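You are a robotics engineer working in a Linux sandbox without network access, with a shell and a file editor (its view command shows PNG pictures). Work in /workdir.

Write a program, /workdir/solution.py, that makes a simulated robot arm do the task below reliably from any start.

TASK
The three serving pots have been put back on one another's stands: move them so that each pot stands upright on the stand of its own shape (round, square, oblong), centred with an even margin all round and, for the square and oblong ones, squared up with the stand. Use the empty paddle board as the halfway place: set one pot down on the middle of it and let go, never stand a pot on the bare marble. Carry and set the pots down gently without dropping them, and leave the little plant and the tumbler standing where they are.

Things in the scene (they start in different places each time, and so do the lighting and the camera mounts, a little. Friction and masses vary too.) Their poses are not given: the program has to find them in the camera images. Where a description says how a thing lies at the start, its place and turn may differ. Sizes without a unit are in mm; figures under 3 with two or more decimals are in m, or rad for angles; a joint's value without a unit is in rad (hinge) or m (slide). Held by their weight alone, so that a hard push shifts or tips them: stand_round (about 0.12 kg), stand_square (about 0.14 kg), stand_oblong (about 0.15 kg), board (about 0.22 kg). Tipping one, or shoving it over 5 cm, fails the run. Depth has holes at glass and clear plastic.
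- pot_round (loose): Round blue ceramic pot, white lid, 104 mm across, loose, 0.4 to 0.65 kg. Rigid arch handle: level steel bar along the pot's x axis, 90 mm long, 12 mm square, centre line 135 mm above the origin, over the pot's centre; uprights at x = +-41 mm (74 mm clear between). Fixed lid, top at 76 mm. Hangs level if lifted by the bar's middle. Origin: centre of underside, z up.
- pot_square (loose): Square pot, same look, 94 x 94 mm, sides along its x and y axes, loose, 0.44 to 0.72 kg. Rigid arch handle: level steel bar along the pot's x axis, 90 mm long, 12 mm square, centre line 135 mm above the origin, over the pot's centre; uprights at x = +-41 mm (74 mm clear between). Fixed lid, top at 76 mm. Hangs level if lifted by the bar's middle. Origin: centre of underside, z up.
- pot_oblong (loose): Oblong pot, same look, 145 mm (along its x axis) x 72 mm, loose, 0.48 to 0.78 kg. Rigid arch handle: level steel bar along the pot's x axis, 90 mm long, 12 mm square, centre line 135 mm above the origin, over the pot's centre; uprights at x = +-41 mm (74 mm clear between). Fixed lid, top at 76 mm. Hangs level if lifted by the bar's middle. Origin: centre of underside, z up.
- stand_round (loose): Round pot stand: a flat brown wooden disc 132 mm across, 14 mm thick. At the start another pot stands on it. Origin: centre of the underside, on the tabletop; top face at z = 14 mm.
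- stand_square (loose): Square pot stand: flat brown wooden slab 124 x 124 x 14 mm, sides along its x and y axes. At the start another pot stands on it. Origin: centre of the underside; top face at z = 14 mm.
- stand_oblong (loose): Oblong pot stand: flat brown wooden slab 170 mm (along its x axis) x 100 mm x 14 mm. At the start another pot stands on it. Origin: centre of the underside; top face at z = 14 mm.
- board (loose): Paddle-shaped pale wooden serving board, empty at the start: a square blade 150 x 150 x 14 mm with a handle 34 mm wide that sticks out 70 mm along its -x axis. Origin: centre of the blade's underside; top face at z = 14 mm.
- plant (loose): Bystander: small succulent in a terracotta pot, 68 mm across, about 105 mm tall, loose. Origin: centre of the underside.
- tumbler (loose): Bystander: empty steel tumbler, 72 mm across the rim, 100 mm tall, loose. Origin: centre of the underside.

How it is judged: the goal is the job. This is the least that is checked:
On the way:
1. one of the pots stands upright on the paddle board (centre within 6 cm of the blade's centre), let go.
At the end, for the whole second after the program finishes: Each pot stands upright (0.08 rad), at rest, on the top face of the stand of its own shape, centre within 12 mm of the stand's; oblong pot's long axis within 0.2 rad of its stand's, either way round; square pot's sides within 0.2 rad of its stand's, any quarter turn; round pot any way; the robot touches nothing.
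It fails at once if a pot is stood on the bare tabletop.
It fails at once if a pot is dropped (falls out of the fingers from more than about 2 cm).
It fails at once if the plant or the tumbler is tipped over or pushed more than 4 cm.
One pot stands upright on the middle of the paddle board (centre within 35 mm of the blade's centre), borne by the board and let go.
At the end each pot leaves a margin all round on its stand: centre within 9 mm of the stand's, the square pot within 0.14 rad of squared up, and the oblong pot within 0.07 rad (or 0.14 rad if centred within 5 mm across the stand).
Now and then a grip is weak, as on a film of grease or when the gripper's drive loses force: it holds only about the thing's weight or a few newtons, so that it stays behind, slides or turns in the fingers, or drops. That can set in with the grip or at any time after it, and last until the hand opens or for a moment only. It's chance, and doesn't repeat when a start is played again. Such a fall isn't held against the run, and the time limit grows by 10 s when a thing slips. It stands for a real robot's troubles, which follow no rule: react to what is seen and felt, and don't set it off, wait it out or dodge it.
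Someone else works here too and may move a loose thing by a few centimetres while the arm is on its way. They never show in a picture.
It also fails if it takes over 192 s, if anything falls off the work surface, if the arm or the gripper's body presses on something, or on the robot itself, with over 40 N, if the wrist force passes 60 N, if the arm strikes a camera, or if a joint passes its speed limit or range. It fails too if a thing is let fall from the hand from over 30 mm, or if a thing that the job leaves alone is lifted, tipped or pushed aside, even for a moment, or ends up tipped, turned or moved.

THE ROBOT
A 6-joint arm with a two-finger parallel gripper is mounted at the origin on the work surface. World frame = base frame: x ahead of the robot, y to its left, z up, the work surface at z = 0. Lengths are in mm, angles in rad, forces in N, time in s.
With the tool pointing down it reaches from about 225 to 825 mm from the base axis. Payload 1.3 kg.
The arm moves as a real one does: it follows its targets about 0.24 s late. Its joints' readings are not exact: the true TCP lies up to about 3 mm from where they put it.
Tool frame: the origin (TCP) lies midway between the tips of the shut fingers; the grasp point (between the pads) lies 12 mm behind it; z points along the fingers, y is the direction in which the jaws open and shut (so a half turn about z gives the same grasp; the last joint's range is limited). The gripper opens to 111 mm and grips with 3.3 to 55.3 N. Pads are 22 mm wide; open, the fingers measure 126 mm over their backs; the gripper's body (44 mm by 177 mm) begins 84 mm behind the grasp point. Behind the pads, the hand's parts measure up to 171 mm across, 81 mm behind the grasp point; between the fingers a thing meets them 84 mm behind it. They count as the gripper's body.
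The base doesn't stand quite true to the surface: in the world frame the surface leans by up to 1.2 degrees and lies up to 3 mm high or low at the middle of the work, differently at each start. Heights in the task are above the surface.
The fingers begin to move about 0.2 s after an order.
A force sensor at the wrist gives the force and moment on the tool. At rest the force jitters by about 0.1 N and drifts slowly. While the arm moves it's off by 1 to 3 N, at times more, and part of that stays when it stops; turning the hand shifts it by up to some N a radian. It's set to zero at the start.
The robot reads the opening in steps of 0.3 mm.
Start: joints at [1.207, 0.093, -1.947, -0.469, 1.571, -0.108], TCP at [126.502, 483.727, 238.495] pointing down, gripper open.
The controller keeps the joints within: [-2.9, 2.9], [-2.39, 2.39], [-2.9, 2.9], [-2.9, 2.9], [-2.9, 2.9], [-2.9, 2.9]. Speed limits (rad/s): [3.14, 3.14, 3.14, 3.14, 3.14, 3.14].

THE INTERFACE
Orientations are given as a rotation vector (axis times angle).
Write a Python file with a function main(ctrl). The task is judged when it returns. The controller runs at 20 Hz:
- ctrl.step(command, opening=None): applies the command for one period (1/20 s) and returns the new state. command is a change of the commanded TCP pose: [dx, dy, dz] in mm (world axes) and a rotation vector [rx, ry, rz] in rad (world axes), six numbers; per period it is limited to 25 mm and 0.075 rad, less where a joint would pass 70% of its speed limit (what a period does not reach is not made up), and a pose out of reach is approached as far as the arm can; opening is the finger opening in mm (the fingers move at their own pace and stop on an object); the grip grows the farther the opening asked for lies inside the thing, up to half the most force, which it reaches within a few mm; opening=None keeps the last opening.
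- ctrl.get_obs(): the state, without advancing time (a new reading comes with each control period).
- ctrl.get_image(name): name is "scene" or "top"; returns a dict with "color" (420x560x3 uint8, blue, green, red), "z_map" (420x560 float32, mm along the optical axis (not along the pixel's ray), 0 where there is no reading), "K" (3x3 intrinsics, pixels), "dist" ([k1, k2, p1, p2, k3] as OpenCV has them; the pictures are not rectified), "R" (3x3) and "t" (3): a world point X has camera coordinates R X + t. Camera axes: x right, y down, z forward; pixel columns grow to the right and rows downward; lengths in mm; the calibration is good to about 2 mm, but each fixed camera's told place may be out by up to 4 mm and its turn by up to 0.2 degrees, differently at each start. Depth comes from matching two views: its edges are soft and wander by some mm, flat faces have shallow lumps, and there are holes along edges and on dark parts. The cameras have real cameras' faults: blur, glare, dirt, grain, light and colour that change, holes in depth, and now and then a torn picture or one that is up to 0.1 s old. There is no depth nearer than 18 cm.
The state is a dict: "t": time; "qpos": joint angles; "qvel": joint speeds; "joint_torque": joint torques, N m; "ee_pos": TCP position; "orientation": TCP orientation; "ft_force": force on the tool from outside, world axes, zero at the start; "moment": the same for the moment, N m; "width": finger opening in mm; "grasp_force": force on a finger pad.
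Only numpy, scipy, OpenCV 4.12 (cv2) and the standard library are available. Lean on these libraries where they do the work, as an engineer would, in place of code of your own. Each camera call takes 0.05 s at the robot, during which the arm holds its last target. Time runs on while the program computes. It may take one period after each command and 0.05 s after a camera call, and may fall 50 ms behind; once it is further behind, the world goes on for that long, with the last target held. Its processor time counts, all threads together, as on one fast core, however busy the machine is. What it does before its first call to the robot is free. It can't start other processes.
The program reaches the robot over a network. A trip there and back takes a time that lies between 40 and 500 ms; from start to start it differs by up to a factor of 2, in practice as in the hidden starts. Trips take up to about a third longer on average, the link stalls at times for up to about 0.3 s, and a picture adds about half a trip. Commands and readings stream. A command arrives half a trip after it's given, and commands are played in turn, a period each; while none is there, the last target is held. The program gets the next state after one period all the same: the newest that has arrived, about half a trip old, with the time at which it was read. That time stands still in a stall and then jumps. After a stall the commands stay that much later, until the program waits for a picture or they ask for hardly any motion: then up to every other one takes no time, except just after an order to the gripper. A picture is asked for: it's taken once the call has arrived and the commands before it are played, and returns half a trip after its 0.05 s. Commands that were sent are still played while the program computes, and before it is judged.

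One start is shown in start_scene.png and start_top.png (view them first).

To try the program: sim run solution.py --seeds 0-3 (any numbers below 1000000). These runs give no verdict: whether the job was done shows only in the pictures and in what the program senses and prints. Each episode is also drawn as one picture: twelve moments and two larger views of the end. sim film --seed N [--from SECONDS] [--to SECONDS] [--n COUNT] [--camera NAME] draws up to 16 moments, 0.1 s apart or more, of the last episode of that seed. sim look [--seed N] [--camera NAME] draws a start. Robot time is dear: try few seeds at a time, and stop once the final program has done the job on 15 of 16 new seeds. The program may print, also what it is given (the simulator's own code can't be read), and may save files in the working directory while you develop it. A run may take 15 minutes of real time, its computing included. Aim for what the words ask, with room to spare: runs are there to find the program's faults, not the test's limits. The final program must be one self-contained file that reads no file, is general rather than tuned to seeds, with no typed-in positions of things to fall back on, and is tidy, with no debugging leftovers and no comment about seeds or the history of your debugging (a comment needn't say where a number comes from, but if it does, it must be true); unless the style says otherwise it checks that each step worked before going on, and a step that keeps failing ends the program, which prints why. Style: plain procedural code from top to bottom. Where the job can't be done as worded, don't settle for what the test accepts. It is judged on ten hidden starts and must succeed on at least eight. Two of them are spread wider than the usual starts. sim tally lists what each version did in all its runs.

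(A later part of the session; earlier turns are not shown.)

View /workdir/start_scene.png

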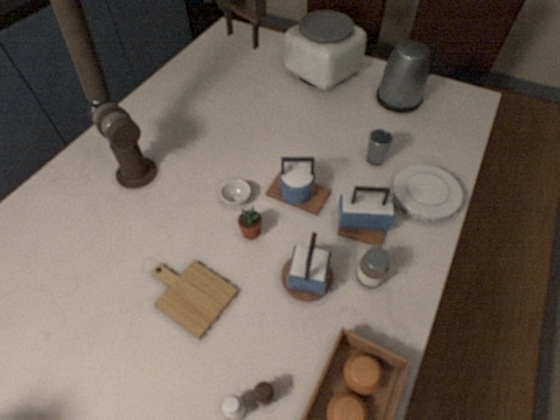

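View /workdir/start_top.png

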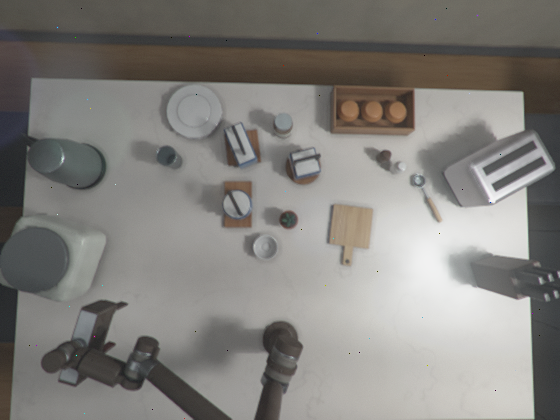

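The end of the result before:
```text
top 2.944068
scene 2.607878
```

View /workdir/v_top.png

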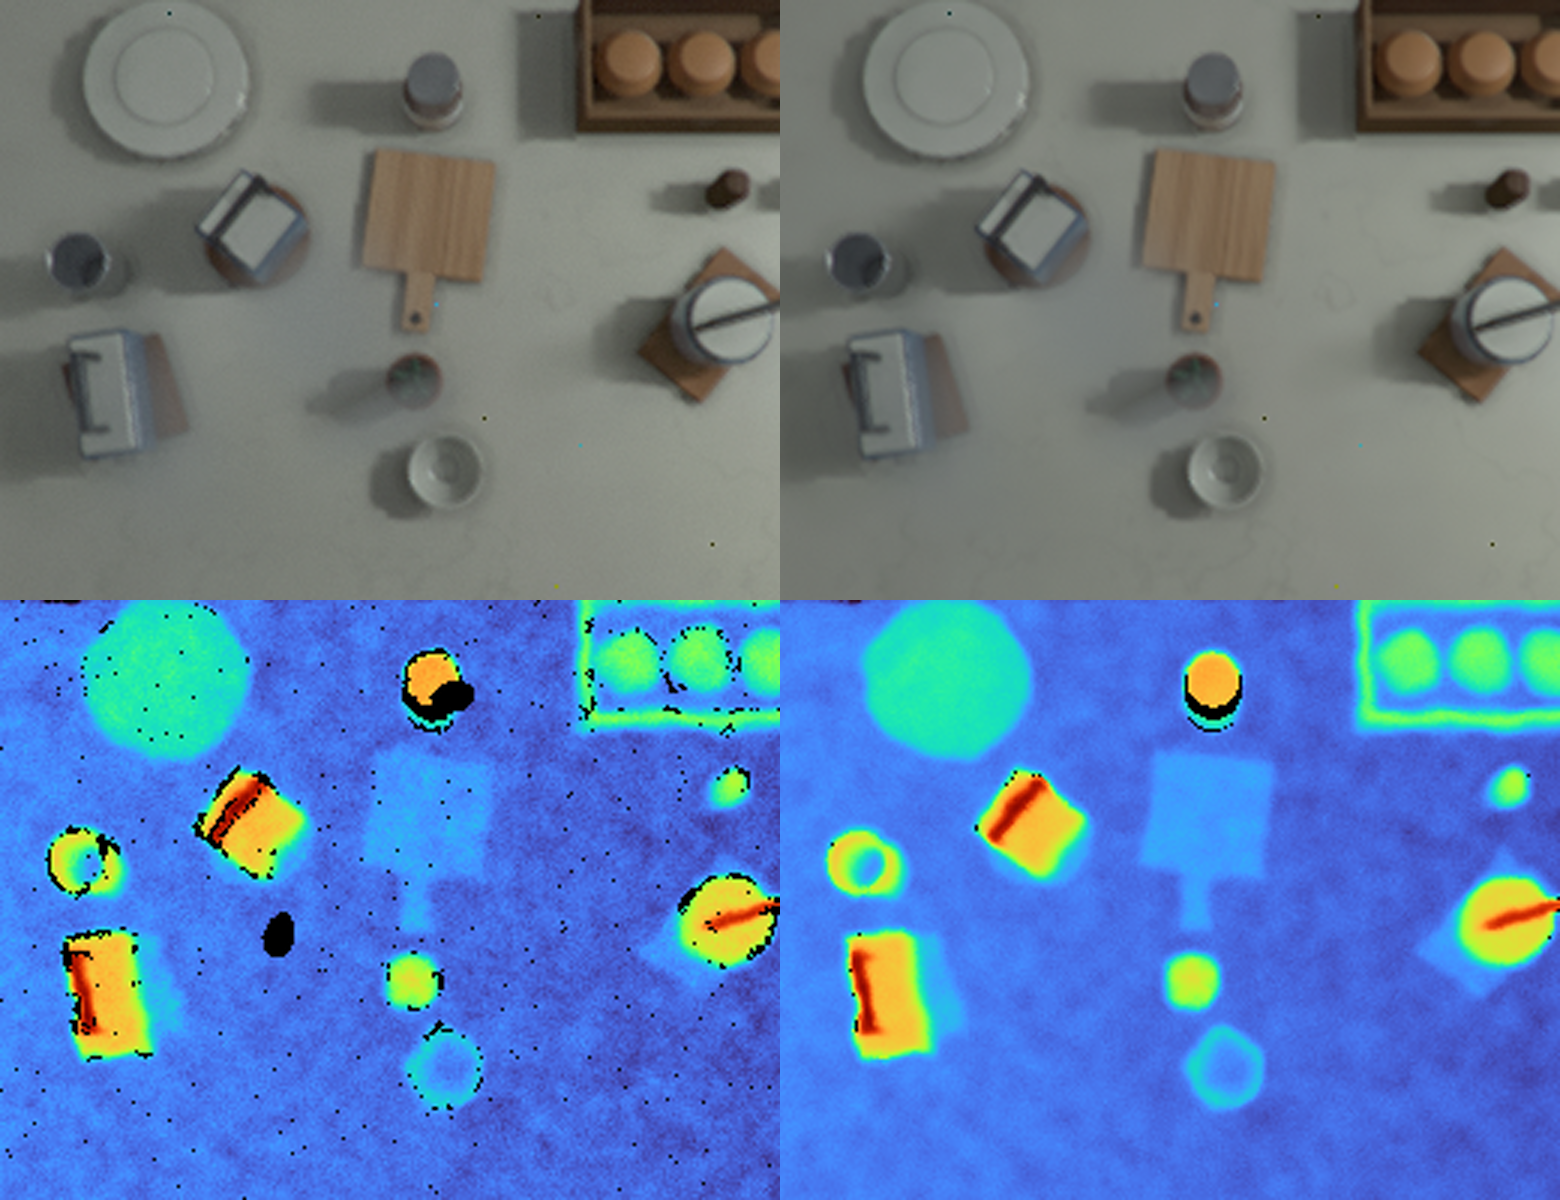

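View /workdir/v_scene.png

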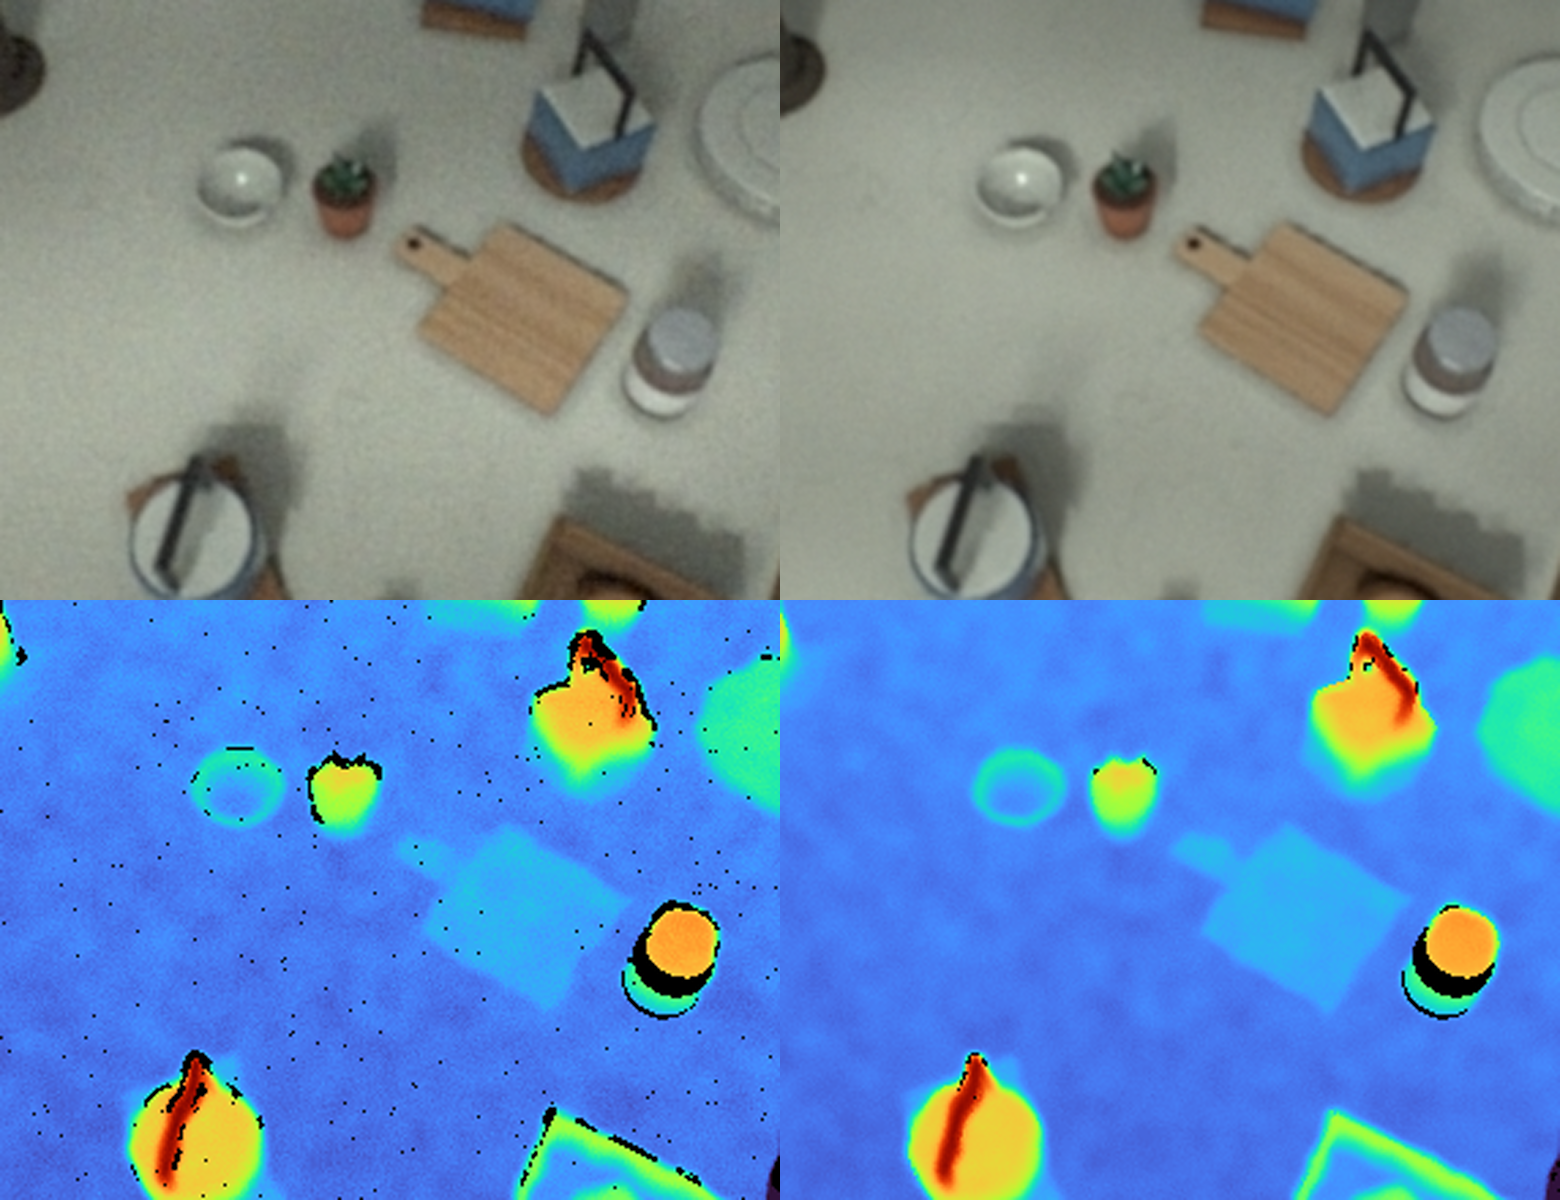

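```bash
cd /workdir; for s in 1 2 3 4 5 6 7 8 9 10 11 12; do sim look --seed $s; done; ls pics
```

```text
picture: /workdir/pics/look_1.png
picture: /workdir/pics/look_2.png
picture: /workdir/pics/look_3.png
picture: /workdir/pics/look_4.png
picture: /workdir/pics/look_5.png
picture: /workdir/pics/look_6.png
picture: /workdir/pics/look_7.png
picture: /workdir/pics/look_8.png
picture: /workdir/pics/look_9.png
picture: /workdir/pics/look_10.png
picture: /workdir/pics/look_11.png
picture: /workdir/pics/look_12.png
look_1.png
look_10.png
look_11.png
look_12.png
look_2.png
look_3.png
look_4.png
look_5.png
look_6.png
look_7.png
look_8.png
look_9.png
```

```bash
cd /workdir; python3 -c "
import cv2;print(cv2.imread('pics/look_1.png').shape)"; mkdir -p looks; for s in 1 2 3 4 5 6 7 8 9 10 11 12; do sim look --seed $s --camera top; done; ls pics
```

View /workdir/pics/look_1.png

```text
(420, 560, 3)
picture: /workdir/pics/look_13.png
picture: /workdir/pics/look_14.png
picture: /workdir/pics/look_15.png
picture: /workdir/pics/look_16.png
picture: /workdir/pics/look_17.png
picture: /workdir/pics/look_18.png
picture: /workdir/pics/look_19.png
picture: /workdir/pics/look_20.png
picture: /workdir/pics/look_21.png
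picture: /workdir/pics/look_22.png
picture: /workdir/pics/look_23.png
picture: /workdir/pics/look_24.png
look_1.png
look_10.png
look_11.png
look_12.png
look_13.png
look_14.png
look_15.png
look_16.png
look_17.png
look_18.png
look_19.png
look_2.png
look_20.png
look_21.png
look_22.png
look_23.png
look_24.png
look_3.png
look_4.png
look_5.png
look_6.png
look_7.png
look_8.png
look_9.png
```

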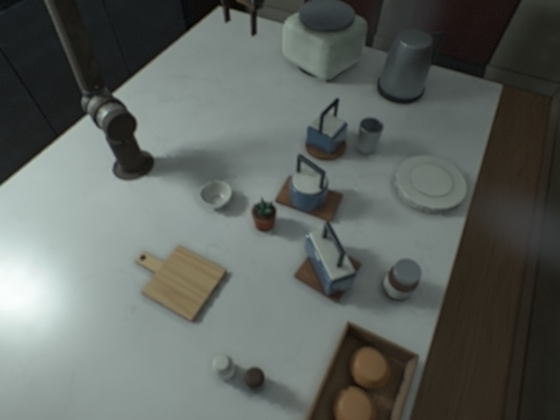

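```bash
cd /workdir; python3 -c "
import cv2,numpy as np
for nm,r in (('a',range(1,13)),('b',range(13,25))):
    I=[cv2.imread('pics/look_%d.png'%i) for i in r]
    cv2.imwrite('m_%s.png'%nm,np.vstack([np.hstack(I[k:k+3]) for k in range(0,12,3)]))
"
```

View /workdir/m_a.png

View /workdir/m_b.png

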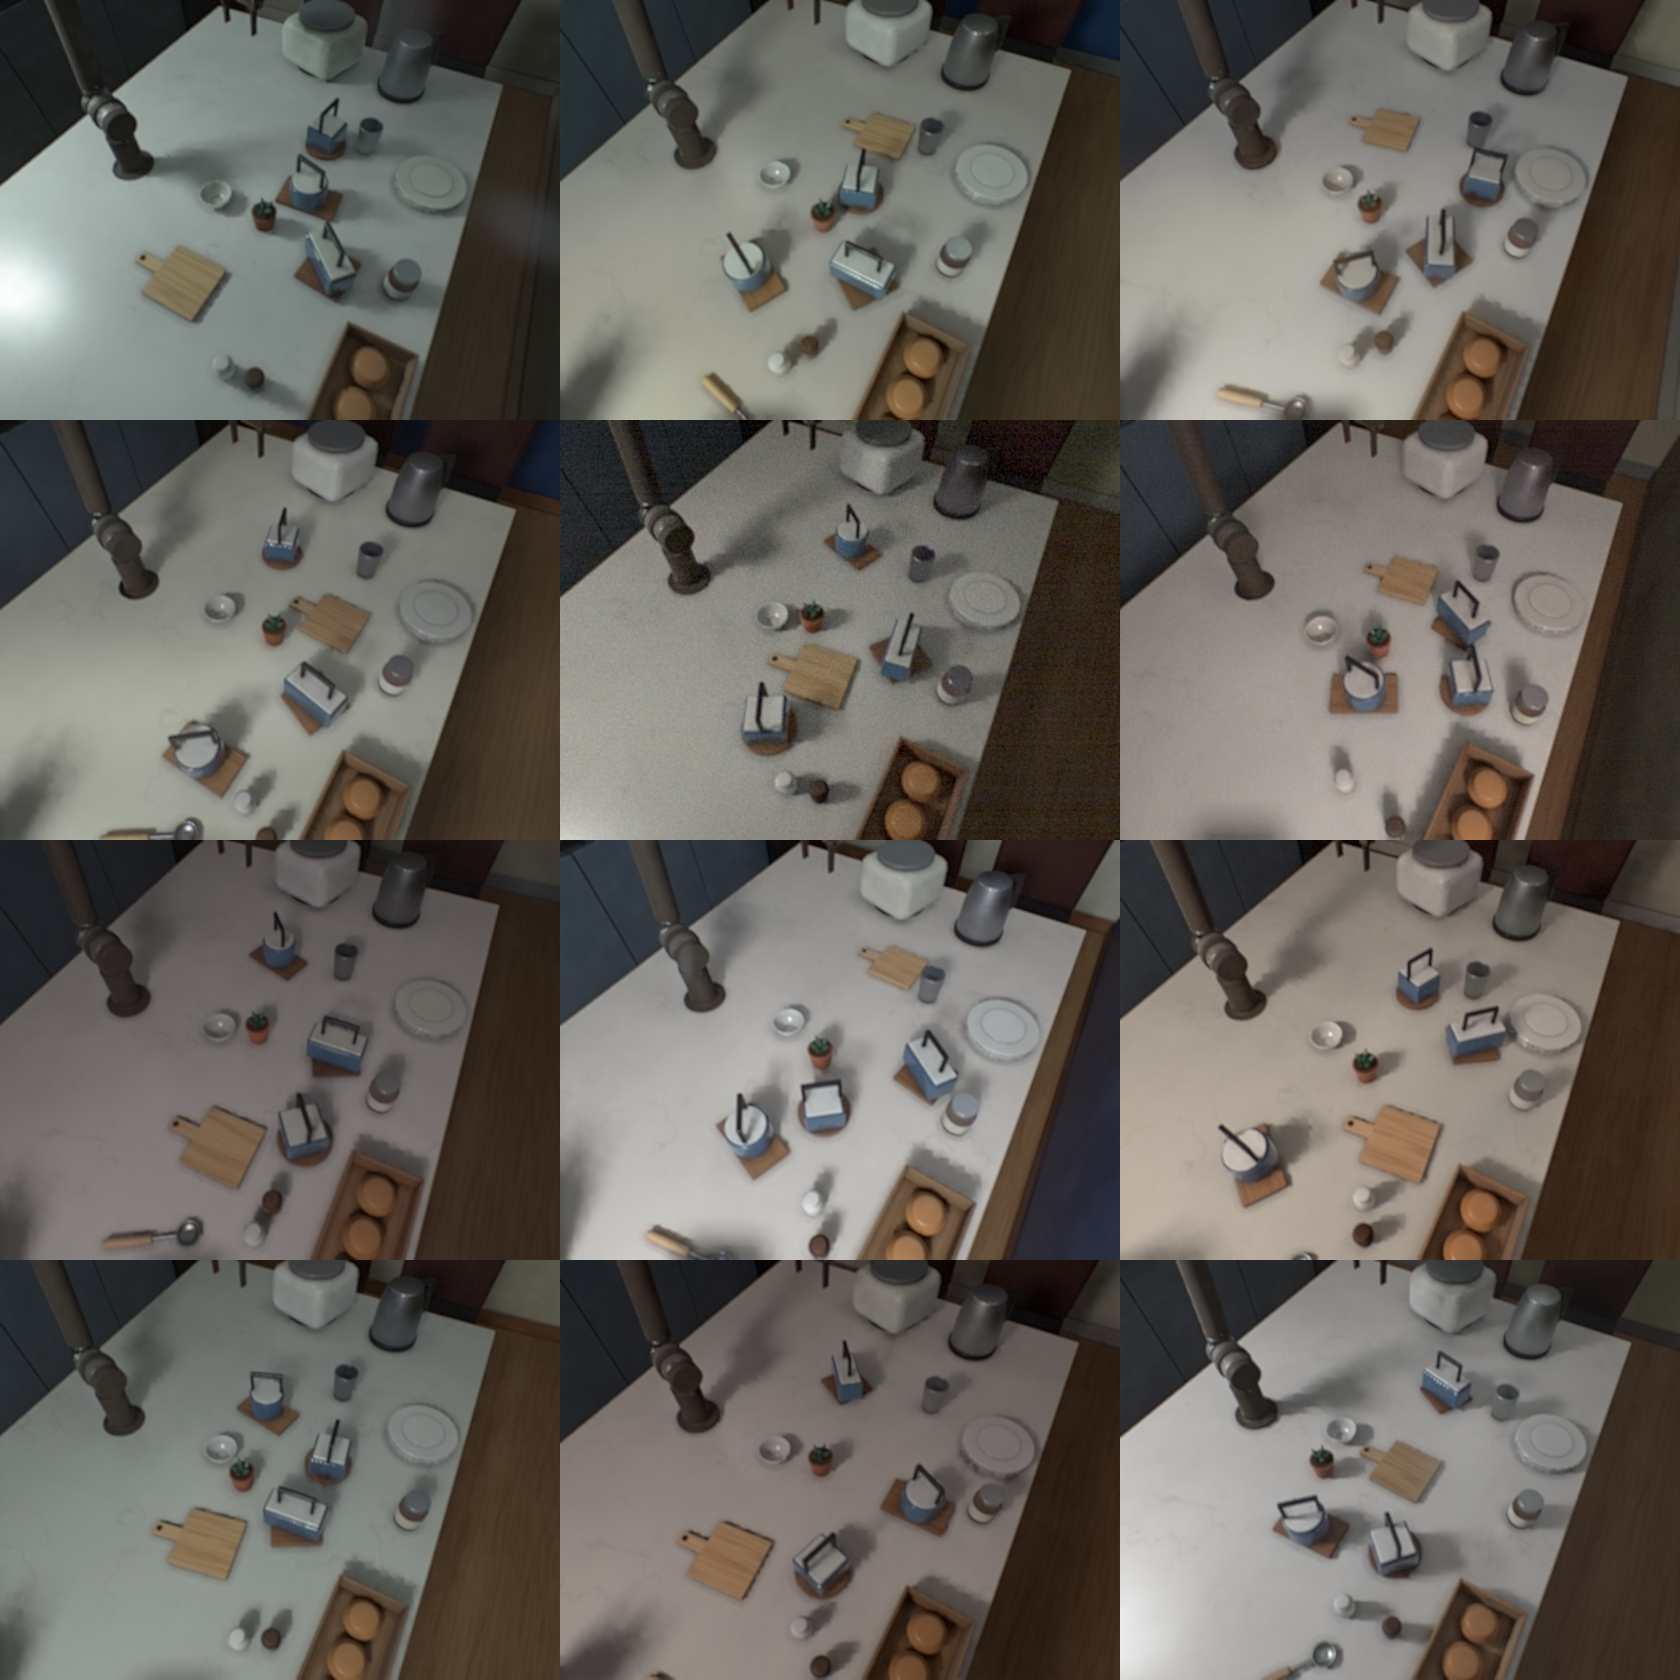

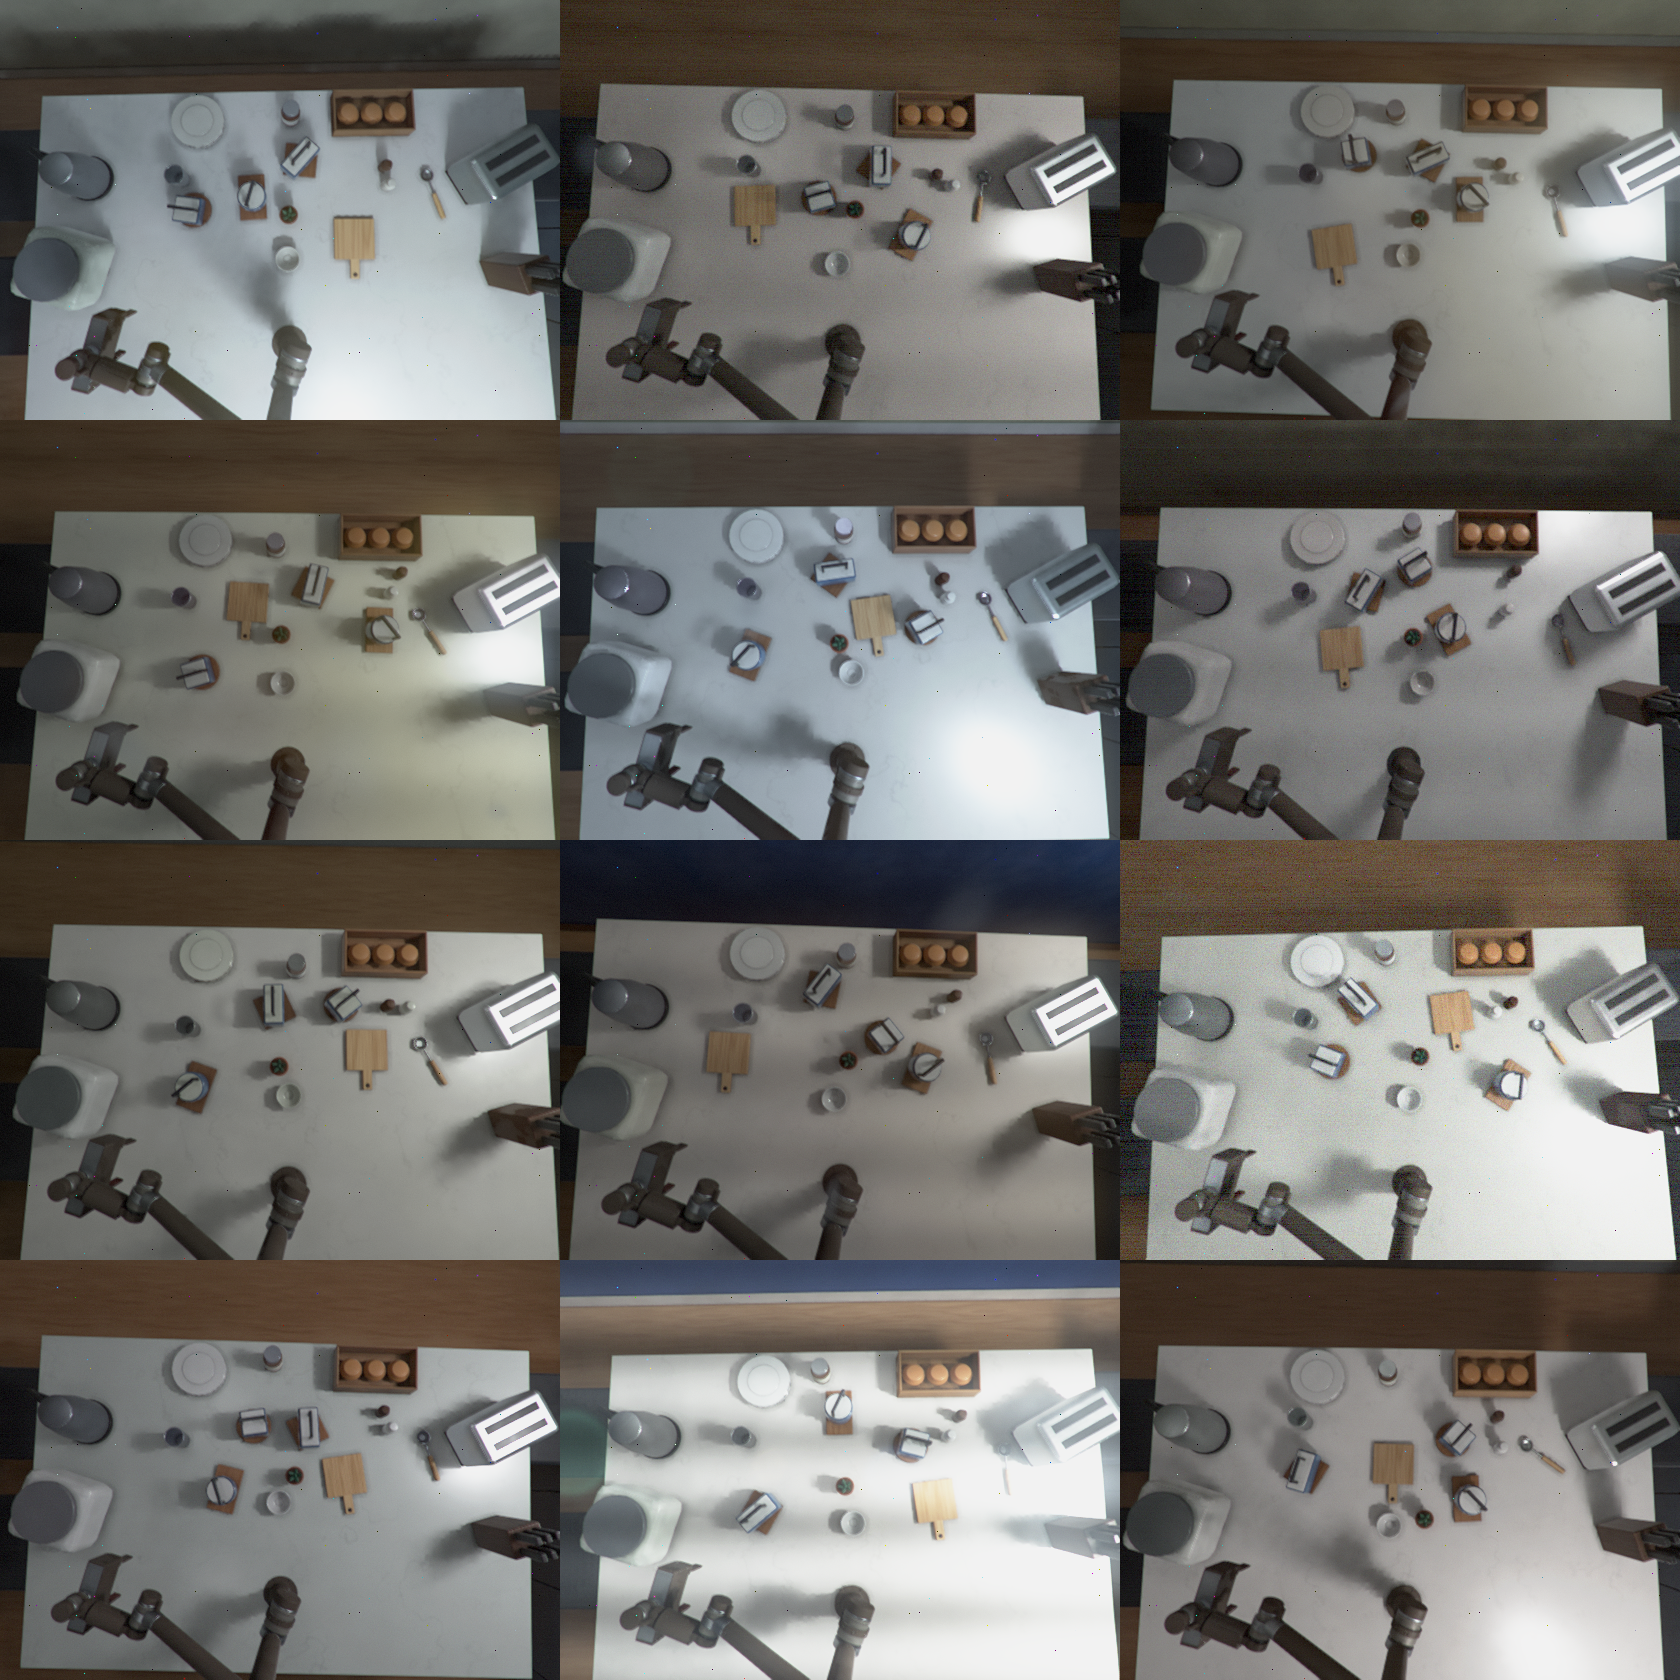

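```bash
cd /workdir; cat > a1.py <<'E'
import pickle,sys,numpy as np,cv2,glob
o,ims=pickle.load(open(glob.glob('data/p0*')[0],'rb'))
rows=[]
for n in ims:
    im=ims[n][0]
    print(n,-im['R'].T@im['t'])
    u,v=np.meshgrid(np.arange(560),np.arange(420))
    r=cv2.undistortPoints(np.stack([u,v],-1).reshape(-1,1,2).astype(float),im['K'],im['dist']).reshape(420,560,2)
    r=np.dstack([r,np.ones((420,560))])
    res=[]
    for i in ims[n]:
        P=(r*i['z_map'][...,None]-im['t'])@im['R']
        m=(i['z_map']>0)&(P[...,0]>150)&(P[...,0]<780)&(abs(P[...,1])<480)
        Q=P[m];A=np.c_[Q[:,0]-480,Q[:,1],np.ones(len(Q))];c=np.zeros(3)
        for tol in(20,12,8,6,6,6):
            k=abs(Q[:,2]-A@c)<tol;c=np.linalg.lstsq(A[k],Q[k,2],rcond=None)[0]
        print(c.round(4),i['color'][150:300,200:400].mean((0,1)).round(1))
        h=P[...,2]-(c[0]*(P[...,0]-480)+c[1]*P[...,1]+c[2]);h[i['z_map']==0]=np.nan;res.append(h)
    h=np.nanmedian(res,0)
    a=cv2.applyColorMap(np.clip((np.nan_to_num(h)+10)*255/30,0,255).astype(np.uint8),cv2.COLORMAP_TURBO)
    c=im['color'].astype(float);wb=np.median(c[(abs(h)<4)],0);c=c/wb
    w=np.clip(128+300*(c[...,2]-c[...,0]),0,255).astype(np.uint8)
    rows.append(np.hstack([a,cv2.cvtColor(w,cv2.COLOR_GRAY2BGR)]))
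    print('lid',np.percentile(h[(h>80)&(h<100)&m],[25,50,75]))
cv2.imwrite('v.png',cv2.resize(np.vstack(rows),None,fx=1.6,fy=1.6,interpolation=cv2.INTER_CUBIC))
E
python3 a1.py 2>/dev/null
```

View /workdir/v.png

```text
top [4.06760709e+02 7.95938619e-01 1.18120221e+03]
[0.     0.0117 3.3211] [118.1 126.5 124.2]
[0.     0.0127 3.3109] [118.2 126.5 124.2]
[-4.0000e-04  1.2300e-02  3.2354e+00] [118.1 126.5 124.2]
[-0.      0.0121  3.1573] [118.2 126.5 124.2]
[-8.0000e-04  1.2200e-02  3.0212e+00] [118.2 126.5 124.2]
[-4.0000e-04  1.2100e-02  3.2014e+00] [118.2 126.5 124.2]
[-5.0000e-04  1.2300e-02  3.1462e+00] [118.1 126.5 124.2]
[4.0000e-04 1.2500e-02 3.2008e+00] [118.1 126.5 124.2]
lid [86.84427583 89.73808428 91.72730965]
scene [ 761.81088354 -490.01284318  907.05828028]
[-4.3000e-03  1.3900e-02  8.7823e+00] [126.2 139.9 138.2]
[-3.8000e-03  1.4700e-02  9.0474e+00] [119.8 132.8 131. ]
[-4.3000e-03  1.3900e-02  8.7819e+00] [128.4 142.  140.1]
[-4.3000e-03  1.4100e-02  8.8575e+00] [127.1 140.8 139. ]
[-4.4000e-03  1.4200e-02  8.9217e+00] [131.6 145.6 143.9]
[-3.500e-03  1.380e-02  8.814e+00] [126.8 140.3 138.4]
[-4.8000e-03  1.4400e-02  8.9117e+00] [121.6 134.5 132.5]
[-4.0000e-03  1.4200e-02  8.9074e+00] [127.6 141.2 139.3]
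lid [85.88257261 88.54846496 90.18515367]
```

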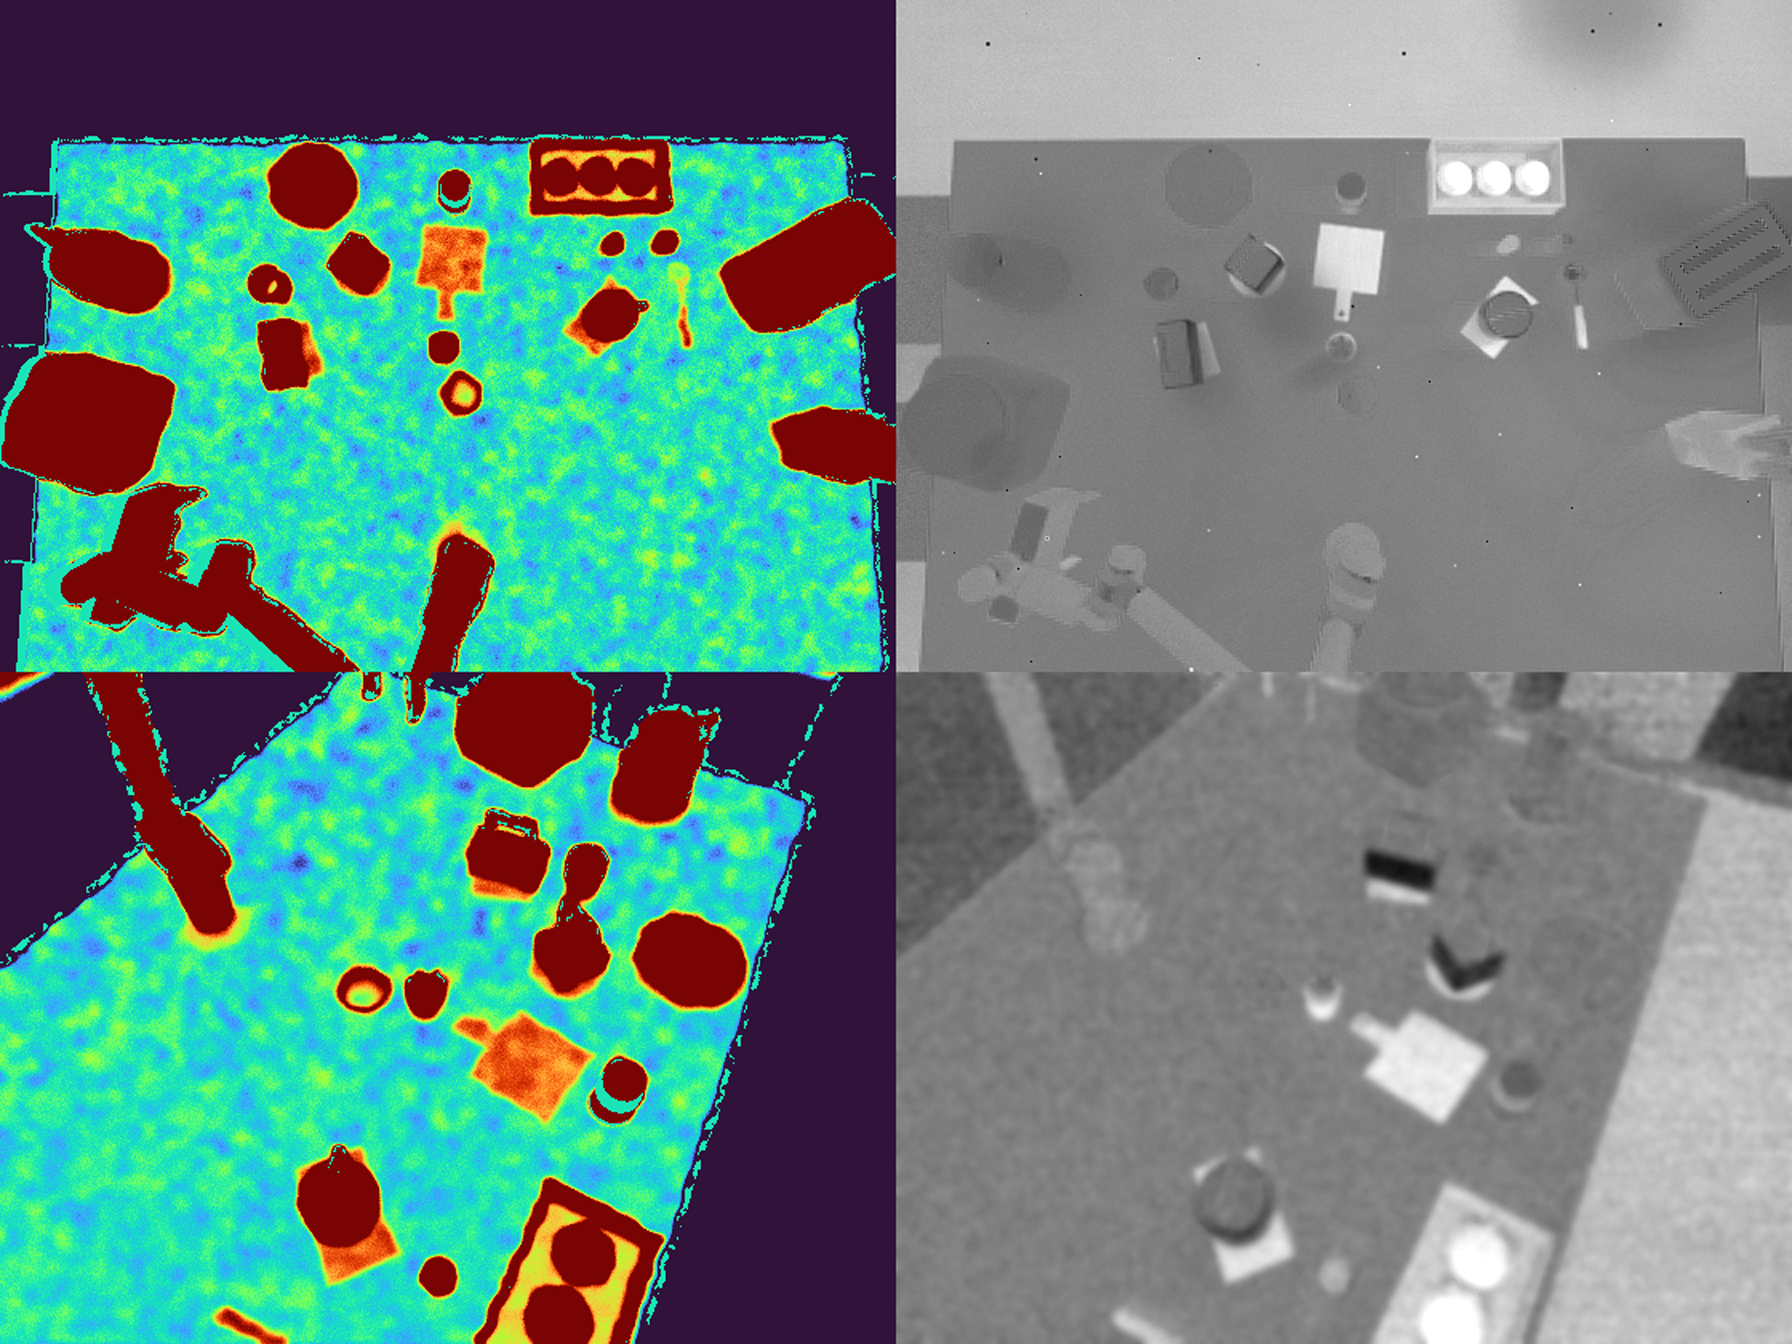

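```bash
cd /workdir; cat > per.py <<'E'
import cv2
import numpy as np
from scipy.spatial.transform import Rotation
SLAB=14.0; LID=76.0; BAR=135.0
POT={'round':(104,104),'square':(94,94),'oblong':(145,72)}
STAND={'round':(132,132),'square':(124,124),'oblong':(170,100),'board':(150,150)}
MIDDLE=np.array([480.,0,0])
CELL=3.0
def outline(kind,size):
    if kind=='round':
        a=np.linspace(0,2*np.pi,32,endpoint=False)
        return np.c_[np.cos(a),np.sin(a)]*size[0]/2
    return np.array([[1,1],[-1,1],[-1,-1],[1,-1]])*np.array(size)/2
def turn(yaw):
    return np.array([[np.cos(yaw),-np.sin(yaw)],[np.sin(yaw),np.cos(yaw)]])
def calibrate(im):
    rows,cols=im['z_map'].shape
    px=np.dstack(np.meshgrid(np.arange(cols),np.arange(rows))).astype(np.float32)
    rays=cv2.undistortPoints(px.reshape(-1,1,2),im['K'],im['dist']).reshape(rows,cols,2)
    rays=np.dstack([rays,np.ones((rows,cols))])
    P=(rays*im['z_map'][...,None]-im['t'])@im['R']-MIDDLE
    Q=P[(im['z_map']>0)&(abs(P[...,0])<320)&(abs(P[...,1])<480)][::3]
    A=np.c_[Q[:,:2],np.ones(len(Q))];c=np.zeros(3)
    for tol in(25,15,10,7,6,6):
        k=abs(Q[:,2]-A@c)<tol;c=np.linalg.lstsq(A[k],Q[k,2],rcond=None)[0]
    lean=Rotation.from_rotvec([c[1],-c[0],0]).as_matrix()
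    R=im['R']@lean
    eye=lean.T@(-im['R'].T@im['t']-MIDDLE-[0,0,c[2]])+MIDDLE
    return dict(K=im['K'],dist=im['dist'],R=R,eye=eye,rays=(rays@R).astype(np.float32),plane=c)
def project(cam,P):
    c=(P-cam['eye'])@cam['R'].T
    x,y=c[...,0]/c[...,2],c[...,1]/c[...,2]
    k1,k2,p1,p2,k3=cam['dist'];r=x*x+y*y;f=1+r*(k1+r*(k2+r*k3));K=cam['K']
    return np.stack([K[0,0]*(x*f+2*p1*x*y+p2*(r+2*x*x))+K[0,2],K[1,1]*(y*f+p1*(r+2*y*y)+2*p2*x*y)+K[1,2]],-1)
def view(cam,im):
    z=im['z_map']
    h=np.where(z>0,cam['eye'][2]+z*cam['rays'][...,2],np.nan).astype(np.float32)
    c=im['color'].astype(np.float32)
    c/=np.median(c[::4,::4][abs(h[::4,::4])<4],0)
    return dict(cam=cam,height=h,color=c,warm=c[...,2]-c[...,0])
def flatten(v,key,xs,ys,z):
    P=np.stack(np.broadcast_arrays(xs[None,:],ys[:,None],z),-1)
    return cv2.remap(v[key],project(v['cam'],P).astype(np.float32),None,cv2.INTER_LINEAR,borderValue=np.nan)
N=45
def stamp(poly,yaw):
    m=np.zeros((2*N+1,2*N+1),np.uint8)
    cv2.fillPoly(m,[np.round((poly@turn(yaw).T/CELL+N)*16).astype(np.int32)],255,cv2.LINE_AA,4)
    return m.astype(np.float32)/255
def ring(m,w=4):
    return 2*m-cv2.dilate(m,cv2.getStructuringElement(cv2.MORPH_ELLIPSE,(2*w+1,2*w+1)))
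def level(v,xs,ys,z,lo,hi):
    h=flatten(v,'height',xs,ys,z)
    return ((h>z-lo)&(h<z+hi)).astype(np.float32)-(h<=z-lo)
def search(maps,tmpl,yaws,xs,ys):
    best=(-9,None)
    for yaw in yaws:
        T=tmpl(yaw)
        s=sum(cv2.matchTemplate(m,t,cv2.TM_CCORR) for m,t in zip(maps,T))/sum(abs(t).sum() for t in T)
        _,top,_,(i,j)=cv2.minMaxLoc(s)
        if top>best[0]: best=(top,np.array([xs[i+N],ys[j+N],yaw]))
    return best
def grid(c,rx,ry):
    return [c[k]+CELL*np.arange(-int(r/CELL)-N,int(r/CELL)+N+1) for k,r in enumerate((rx,ry))]
def find_pot(views,kind,c,rx,ry,base=SLAB):
    xs,ys=grid(c,rx,ry)
    lid=np.mean([level(v,xs,ys,base+LID,12,12) for v in views],0)
    bar=np.mean([level(v,xs,ys,base+BAR+3,28,15) for v in views],0)
    return search([lid,bar],lambda a:[ring(stamp(outline(kind,POT[kind]),a)),2*ring(stamp(outline('bar',(90,12)),a),2)],np.arange(0,np.pi,np.pi/36),xs,ys)
def wood(v,xs,ys):
    h=flatten(v,'height',xs,ys,SLAB/2);w=flatten(v,'warm',xs,ys,SLAB/2)
    return np.where(h<30,np.clip((w-.1)/.08,-1,1)*.6+np.clip((h-7)/5,-1,1)*.4,0).astype(np.float32)
def find_slab(views,kind,c,rx,ry):
    xs,ys=grid(c,rx,ry)
    m=np.mean([wood(v,xs,ys) for v in views],0)
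    return search([m],lambda a:[ring(stamp(outline(kind,STAND[kind]),a))],np.arange(0,np.pi,np.pi/36),xs,ys)
E
cat > a2.py <<'E'
from per import *
import pickle,glob,time
o,ims=pickle.load(open(glob.glob('data/p0*')[0],'rb'))
V=[view(calibrate(ims[n][0]),ims[n][0]) for n in ims]
for vs in ([V[0]],[V[1]],V):
  for k in POT:
    t=time.time();s,p=find_pot(vs,k,(480,0),280,480);print(k,round(s,2),p.round(2),round(time.time()-t,2),[(j,np.round(find_slab(vs,j,p,20,20)[0],2)) for j in POT])
  print(find_slab(vs,'board',(480,0),280,480))
E
python3 a2.py
```

```text
round 0.55 [ 525.   -336.      1.92] 0.14 [('round', np.float64(0.25)), ('square', np.float64(0.29)), ('oblong', np.float64(0.38))]
square 0.54 [ 525.   -333.      1.92] 0.13 [('round', np.float64(0.25)), ('square', np.float64(0.29)), ('oblong', np.float64(0.38))]
oblong 0.55 [4.44e+02 3.81e+02 1.70e-01] 0.13 [('round', np.float64(0.1)), ('square', np.float64(0.12)), ('oblong', np.float64(0.16))]
(0.8340319991111755, array([666.        ,   6.        ,   2.96705973]))
round 0.59 [ 522.   -342.      1.83] 0.14 [('round', np.float64(0.31)), ('square', np.float64(0.33)), ('oblong', np.float64(0.4))]
square 0.56 [ 522.   -342.      1.83] 0.13 [('round', np.float64(0.31)), ('square', np.float64(0.33)), ('oblong', np.float64(0.4))]
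oblong 0.52 [4.38e+02 3.69e+02 9.00e-02] 0.13 [('round', np.float64(0.22)), ('square', np.float64(0.23)), ('oblong', np.float64(0.19))]
(0.8252450227737427, array([657.        ,   6.        ,   1.48352986]))
round 0.56 [ 522.   -339.      1.83] 0.14 [('round', np.float64(0.22)), ('square', np.float64(0.25)), ('oblong', np.float64(0.38))]
square 0.52 [ 522.   -339.      1.83] 0.13 [('round', np.float64(0.22)), ('square', np.float64(0.25)), ('oblong', np.float64(0.38))]
oblong 0.48 [4.41e+02 3.75e+02 1.70e-01] 0.13 [('round', np.float64(0.11)), ('square', np.float64(0.14)), ('oblong', np.float64(0.11))]
(0.8077067136764526, array([663.        ,   6.        ,   2.96705973]))
```

```bash
cd /workdir; cat >> per.py <<'E'

def find_pots(views):
    xs,ys=grid((480,0),300,520)
    lid=np.mean([level(v,xs,ys,SLAB+LID,14,70) for v in views],0)
    bar=np.mean([level(v,xs,ys,SLAB+BAR+3,32,15) for v in views],0)
    out=[]
    for _ in range(3):
        s,p=search([lid,bar],lambda a:[stamp(outline('core',(94,72)),a),3*ring(stamp(outline('bar',(90,12)),a),4)],np.arange(0,np.pi,np.pi/18),xs,ys)
        m=np.hypot(xs[None]-p[0],ys[:,None]-p[1])<80
        lid[m]=-1;bar[m]=-1;out.append((s,p))
    return out
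def lr(views,kind,p):
    xs,ys=grid(p,15,15)
    lid=np.mean([level(v,xs,ys,SLAB+LID,14,70) for v in views],0)
    bar=np.mean([level(v,xs,ys,SLAB+BAR+3,32,15) for v in views],0)
    T=lambda a:[stamp(outline(kind,POT[kind]),a),2*stamp(outline('bar',(90,12)),a)]
    s,q=search([lid,bar],T,p[2]+np.arange(-.24,.25,.03),xs,ys)
    return s*sum(t.sum() for t in T(0)),q
E
cat > a2.py <<'E'
from per import *
import pickle,glob,time
o,ims=pickle.load(open(glob.glob('data/p0*')[0],'rb'))
V=[view(calibrate(ims[n][0]),ims[n][0]) for n in ims]
for vs in ([V[0]],[V[1]],V):
  for s,p in find_pots(vs):
    print(round(s,2),p.round(2),[(k,round(lr(vs,k,p)[0]),lr(vs,k,p)[1].round(2)) for k in POT])
E
python3 a2.py
cat > exp_tail.py <<'E'
import pickle,os
from scipy.optimize import linear_sum_assignment
def main(ctrl):
    log=[];shots=[]
    o=ctrl.get_obs()
    S=dict(p=o['ee_pos'].copy(),R=Rotation.from_rotvec(o['orientation']),tag='')
    def step(d=np.zeros(6),op=None):
        o=ctrl.step(d,op);log.append((S['tag'],S['p'].copy(),o));return o
    def wait(n,op=None):
        for _ in range(n):o=step(op=op)
        return o
    def shoot(tag):
        ims={n:ctrl.get_image(n) for n in('top','scene')};shots.append((tag,ctrl.get_obs(),ims));return ims
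    ims=shoot('start');cams={n:calibrate(ims[n]) for n in ims}
    pl=cams['top']['plane'];lean=Rotation.from_rotvec([pl[1],-pl[0],0])
    def go(x,y,z,yaw,v,tag,op=None,settle=0):
        S['tag']=tag
        p=lean.apply(np.array([x,y,z])-MIDDLE)+MIDDLE+[0,0,np.clip(pl[2],-3,3)]
        R=lean*Rotation.from_euler('xz',[np.pi,yaw])
        dp=p-S['p'];dr=(R*S['R'].inv()).as_rotvec()
        n=max(4,int(20*1.57*max(np.linalg.norm(dp)/v,np.linalg.norm(dr)/1.0)))
        for f in np.diff((1-np.cos(np.linspace(0,np.pi,n+1)))/2):
            S['p']=S['p']+dp*f;step(np.r_[dp*f,dr*f],op)
        S['R']=R;wait(settle)
    V=[view(cams[n],ims[n]) for n in ims]
    c=find_pots(V);T=[[lr(V,k,p) for k in POT] for s,p in c]
    _,a=linear_sum_assignment([[-t[0] for t in r] for r in T])
    pots={list(POT)[j]:T[i][j][1] for i,j in enumerate(a)};print(pots)
    board=find_slab(V,'board',(480,0),280,480)[1]
    def near(yaw,p,per=np.pi):
        az=np.arctan2(p[1],p[0]);return az+(yaw-az+per/2)%per-per/2
    def move(k,p,q,qy):
        y=near(p[2],p);zg=SLAB+BAR-14
        go(p[0],p[1],230,y,300,'over',60);go(p[0],p[1],185,y,150,'hover',settle=15);shoot('hover_'+k)
        go(p[0],p[1],zg,y,60,'down',settle=15);S['tag']='close';wait(35,0)
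        go(p[0],p[1],zg+25,y,60,'lift',settle=20);shoot('lift_'+k)
        go(p[0],p[1],zg+165,y,150,'up');y=qy
        go(q[0],q[1],zg+165,y,250,'carry');go(q[0],q[1],zg+25,y,150,'lower',settle=20);shoot('above_'+k)
        go(q[0],q[1],zg+7,y,40,'near',settle=15);f0=ctrl.get_obs()['ft_force'][2];S['tag']='touch'
        for i in range(100):
            S['p']=S['p']+[0,0,-.15];o=step(np.array([0,0,-.15,0,0,0]))
            if o['ft_force'][2]>f0+3:break
        wait(20);S['tag']='open';wait(25,60)
        go(q[0],q[1],185,y,100,'away',settle=10);shoot('done_'+k);go(q[0],q[1],230,y,150,'away')
    try:
        go(S['p'][0]+100,S['p'][1]-100,260,1.1,200,'first',settle=20)
        move('oblong',pots['oblong'],board,near(0,board))
        ims=shoot('free');V=[view(cams[n],ims[n]) for n in ims]
        s,q=find_slab(V,'square',pots['oblong'],30,30);print(s,q)
        move('square',pots['square'],q,near(q[2],q,np.pi/2))
        ims=shoot('free');V=[view(cams[n],ims[n]) for n in ims]
        s,q=find_slab(V,'round',pots['square'],30,30);print(s,q)
        move('round',pots['round'],q,near(0,q))
        shoot('free')
    finally:
        pickle.dump((log,shots),open('data/e%d.pkl'%len(os.listdir('data')),'wb'))
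E
cat per.py exp_tail.py > exp.py
```

```text
0.67 [ 525.   -336.      1.92] [('round', 676, array([ 525.  , -339.  ,    1.86])), ('square', 615, array([ 522.  , -333.  ,    1.83])), ('oblong', 360, array([ 525.  , -342.  ,    1.83]))]
0.63 [4.38e+02 3.78e+02 1.70e-01] [('round', 581, array([4.41e+02, 3.78e+02, 2.30e-01])), ('square', 508, array([4.44e+02, 3.81e+02, 2.60e-01])), ('oblong', 821, array([4.44e+02, 3.78e+02, 2.30e-01]))]
0.59 [645.   213.     2.44] [('round', 606, array([642.  , 216.  ,   2.44])), ('square', 626, array([642.  , 216.  ,   2.47])), ('oblong', 227, array([639.  , 216.  ,   2.41]))]
0.69 [ 522.   -342.      1.92] [('round', 709, array([ 522.  , -342.  ,    1.86])), ('square', 651, array([ 522.  , -342.  ,    1.77])), ('oblong', 366, array([ 522.  , -342.  ,    1.83]))]
0.54 [636.   210.     2.44] [('round', 838, array([636.  , 207.  ,   2.53])), ('square', 871, array([636.  , 207.  ,   2.44])), ('oblong', 496, array([633.  , 216.  ,   2.32]))]
0.46 [4.32e+02 3.75e+02 3.50e-01] [('round', 591, array([4.38e+02, 3.72e+02, 1.10e-01])), ('square', 628, array([4.32e+02, 3.75e+02, 2.00e-01])), ('oblong', 800, array([4.38e+02, 3.69e+02, 1.40e-01]))]
0.66 [ 522.   -339.      1.75] [('round', 669, array([ 522.  , -339.  ,    1.87])), ('square', 611, array([ 522.  , -339.  ,    1.84])), ('oblong', 341, array([ 525.  , -345.  ,    1.84]))]
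0.53 [642.   213.     2.44] [('round', 659, array([639.  , 213.  ,   2.44])), ('square', 676, array([639.  , 213.  ,   2.44])), ('oblong', 323, array([636.  , 216.  ,   2.32]))]
0.52 [4.38e+02 3.78e+02 1.70e-01] [('round', 578, array([4.41e+02, 3.78e+02, 2.30e-01])), ('square', 543, array([4.38e+02, 3.78e+02, 2.30e-01])), ('oblong', 737, array([4.41e+02, 3.75e+02, 2.30e-01]))]
```

```bash
cd /workdir; time sim run exp.py --seeds 0; ls data pics | tail -40
```

```text
seed 0: stopped at 4.96 s: the program stopped with an error, or used up its computing time (4.96 s, 0.47 s of it while the program computed)
  peaks (forces smoothed over 0.04 s; joint_speed as a share of its limit): {'wrist_N': 1.72, 'joint_speed': 0.2}
  printed:
    Traceback (most recent call last):
      File "/workdir/exp.py", line 140, in main
        move('oblong',pots['oblong'],board,near(0,board))
        ~~~~^^^^^^^^^^^^^^^^^^^^^^^^^^^^^^^^^^^^^^^^^^^^^
      File "/workdir/exp.py", line 127, in move
        go(p[0],p[1],230,y,300,'over',60);go(p[0],p[1],185,y,150,'hover',settle=15);shoot('hover_'+k)
        ~~^^^^^^^^^^^^^^^^^^^^^^^^^^^^^^^
      File "/workdir/exp.py", line 117, in go
        S['R']=R;wait(settle)
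                 ~~~~^^^^^^^^
      File "/workdir/exp.py", line 104, in wait
        return o
               ^
    UnboundLocalError: cannot access local variable 'o' where it is not associated with a value
    {'round': array([ 522.        , -339.        ,    1.86532925]), 'square': array([639.        , 213.        ,   2.44346095]), 'oblong': array([4.41000000e+02, 3.75000000e+02, 2.34532925e-01])}
seed 0 drawn, picture: /workdir/pics/film_2_0.png
1 run
data:
e1.pkl
p0_13645.pkl

pics:
film_2_0.png
look_1.png
look_10.png
look_11.png
look_12.png
look_13.png
look_14.png
look_15.png
look_16.png
look_17.png
look_18.png
look_19.png
look_2.png
look_20.png
look_21.png
look_22.png
look_23.png
look_24.png
look_3.png
look_4.png
look_5.png
look_6.png
look_7.png
look_8.png
look_9.png

real	0m6.699s
user	0m0.016s
sys	0m0.012s
```

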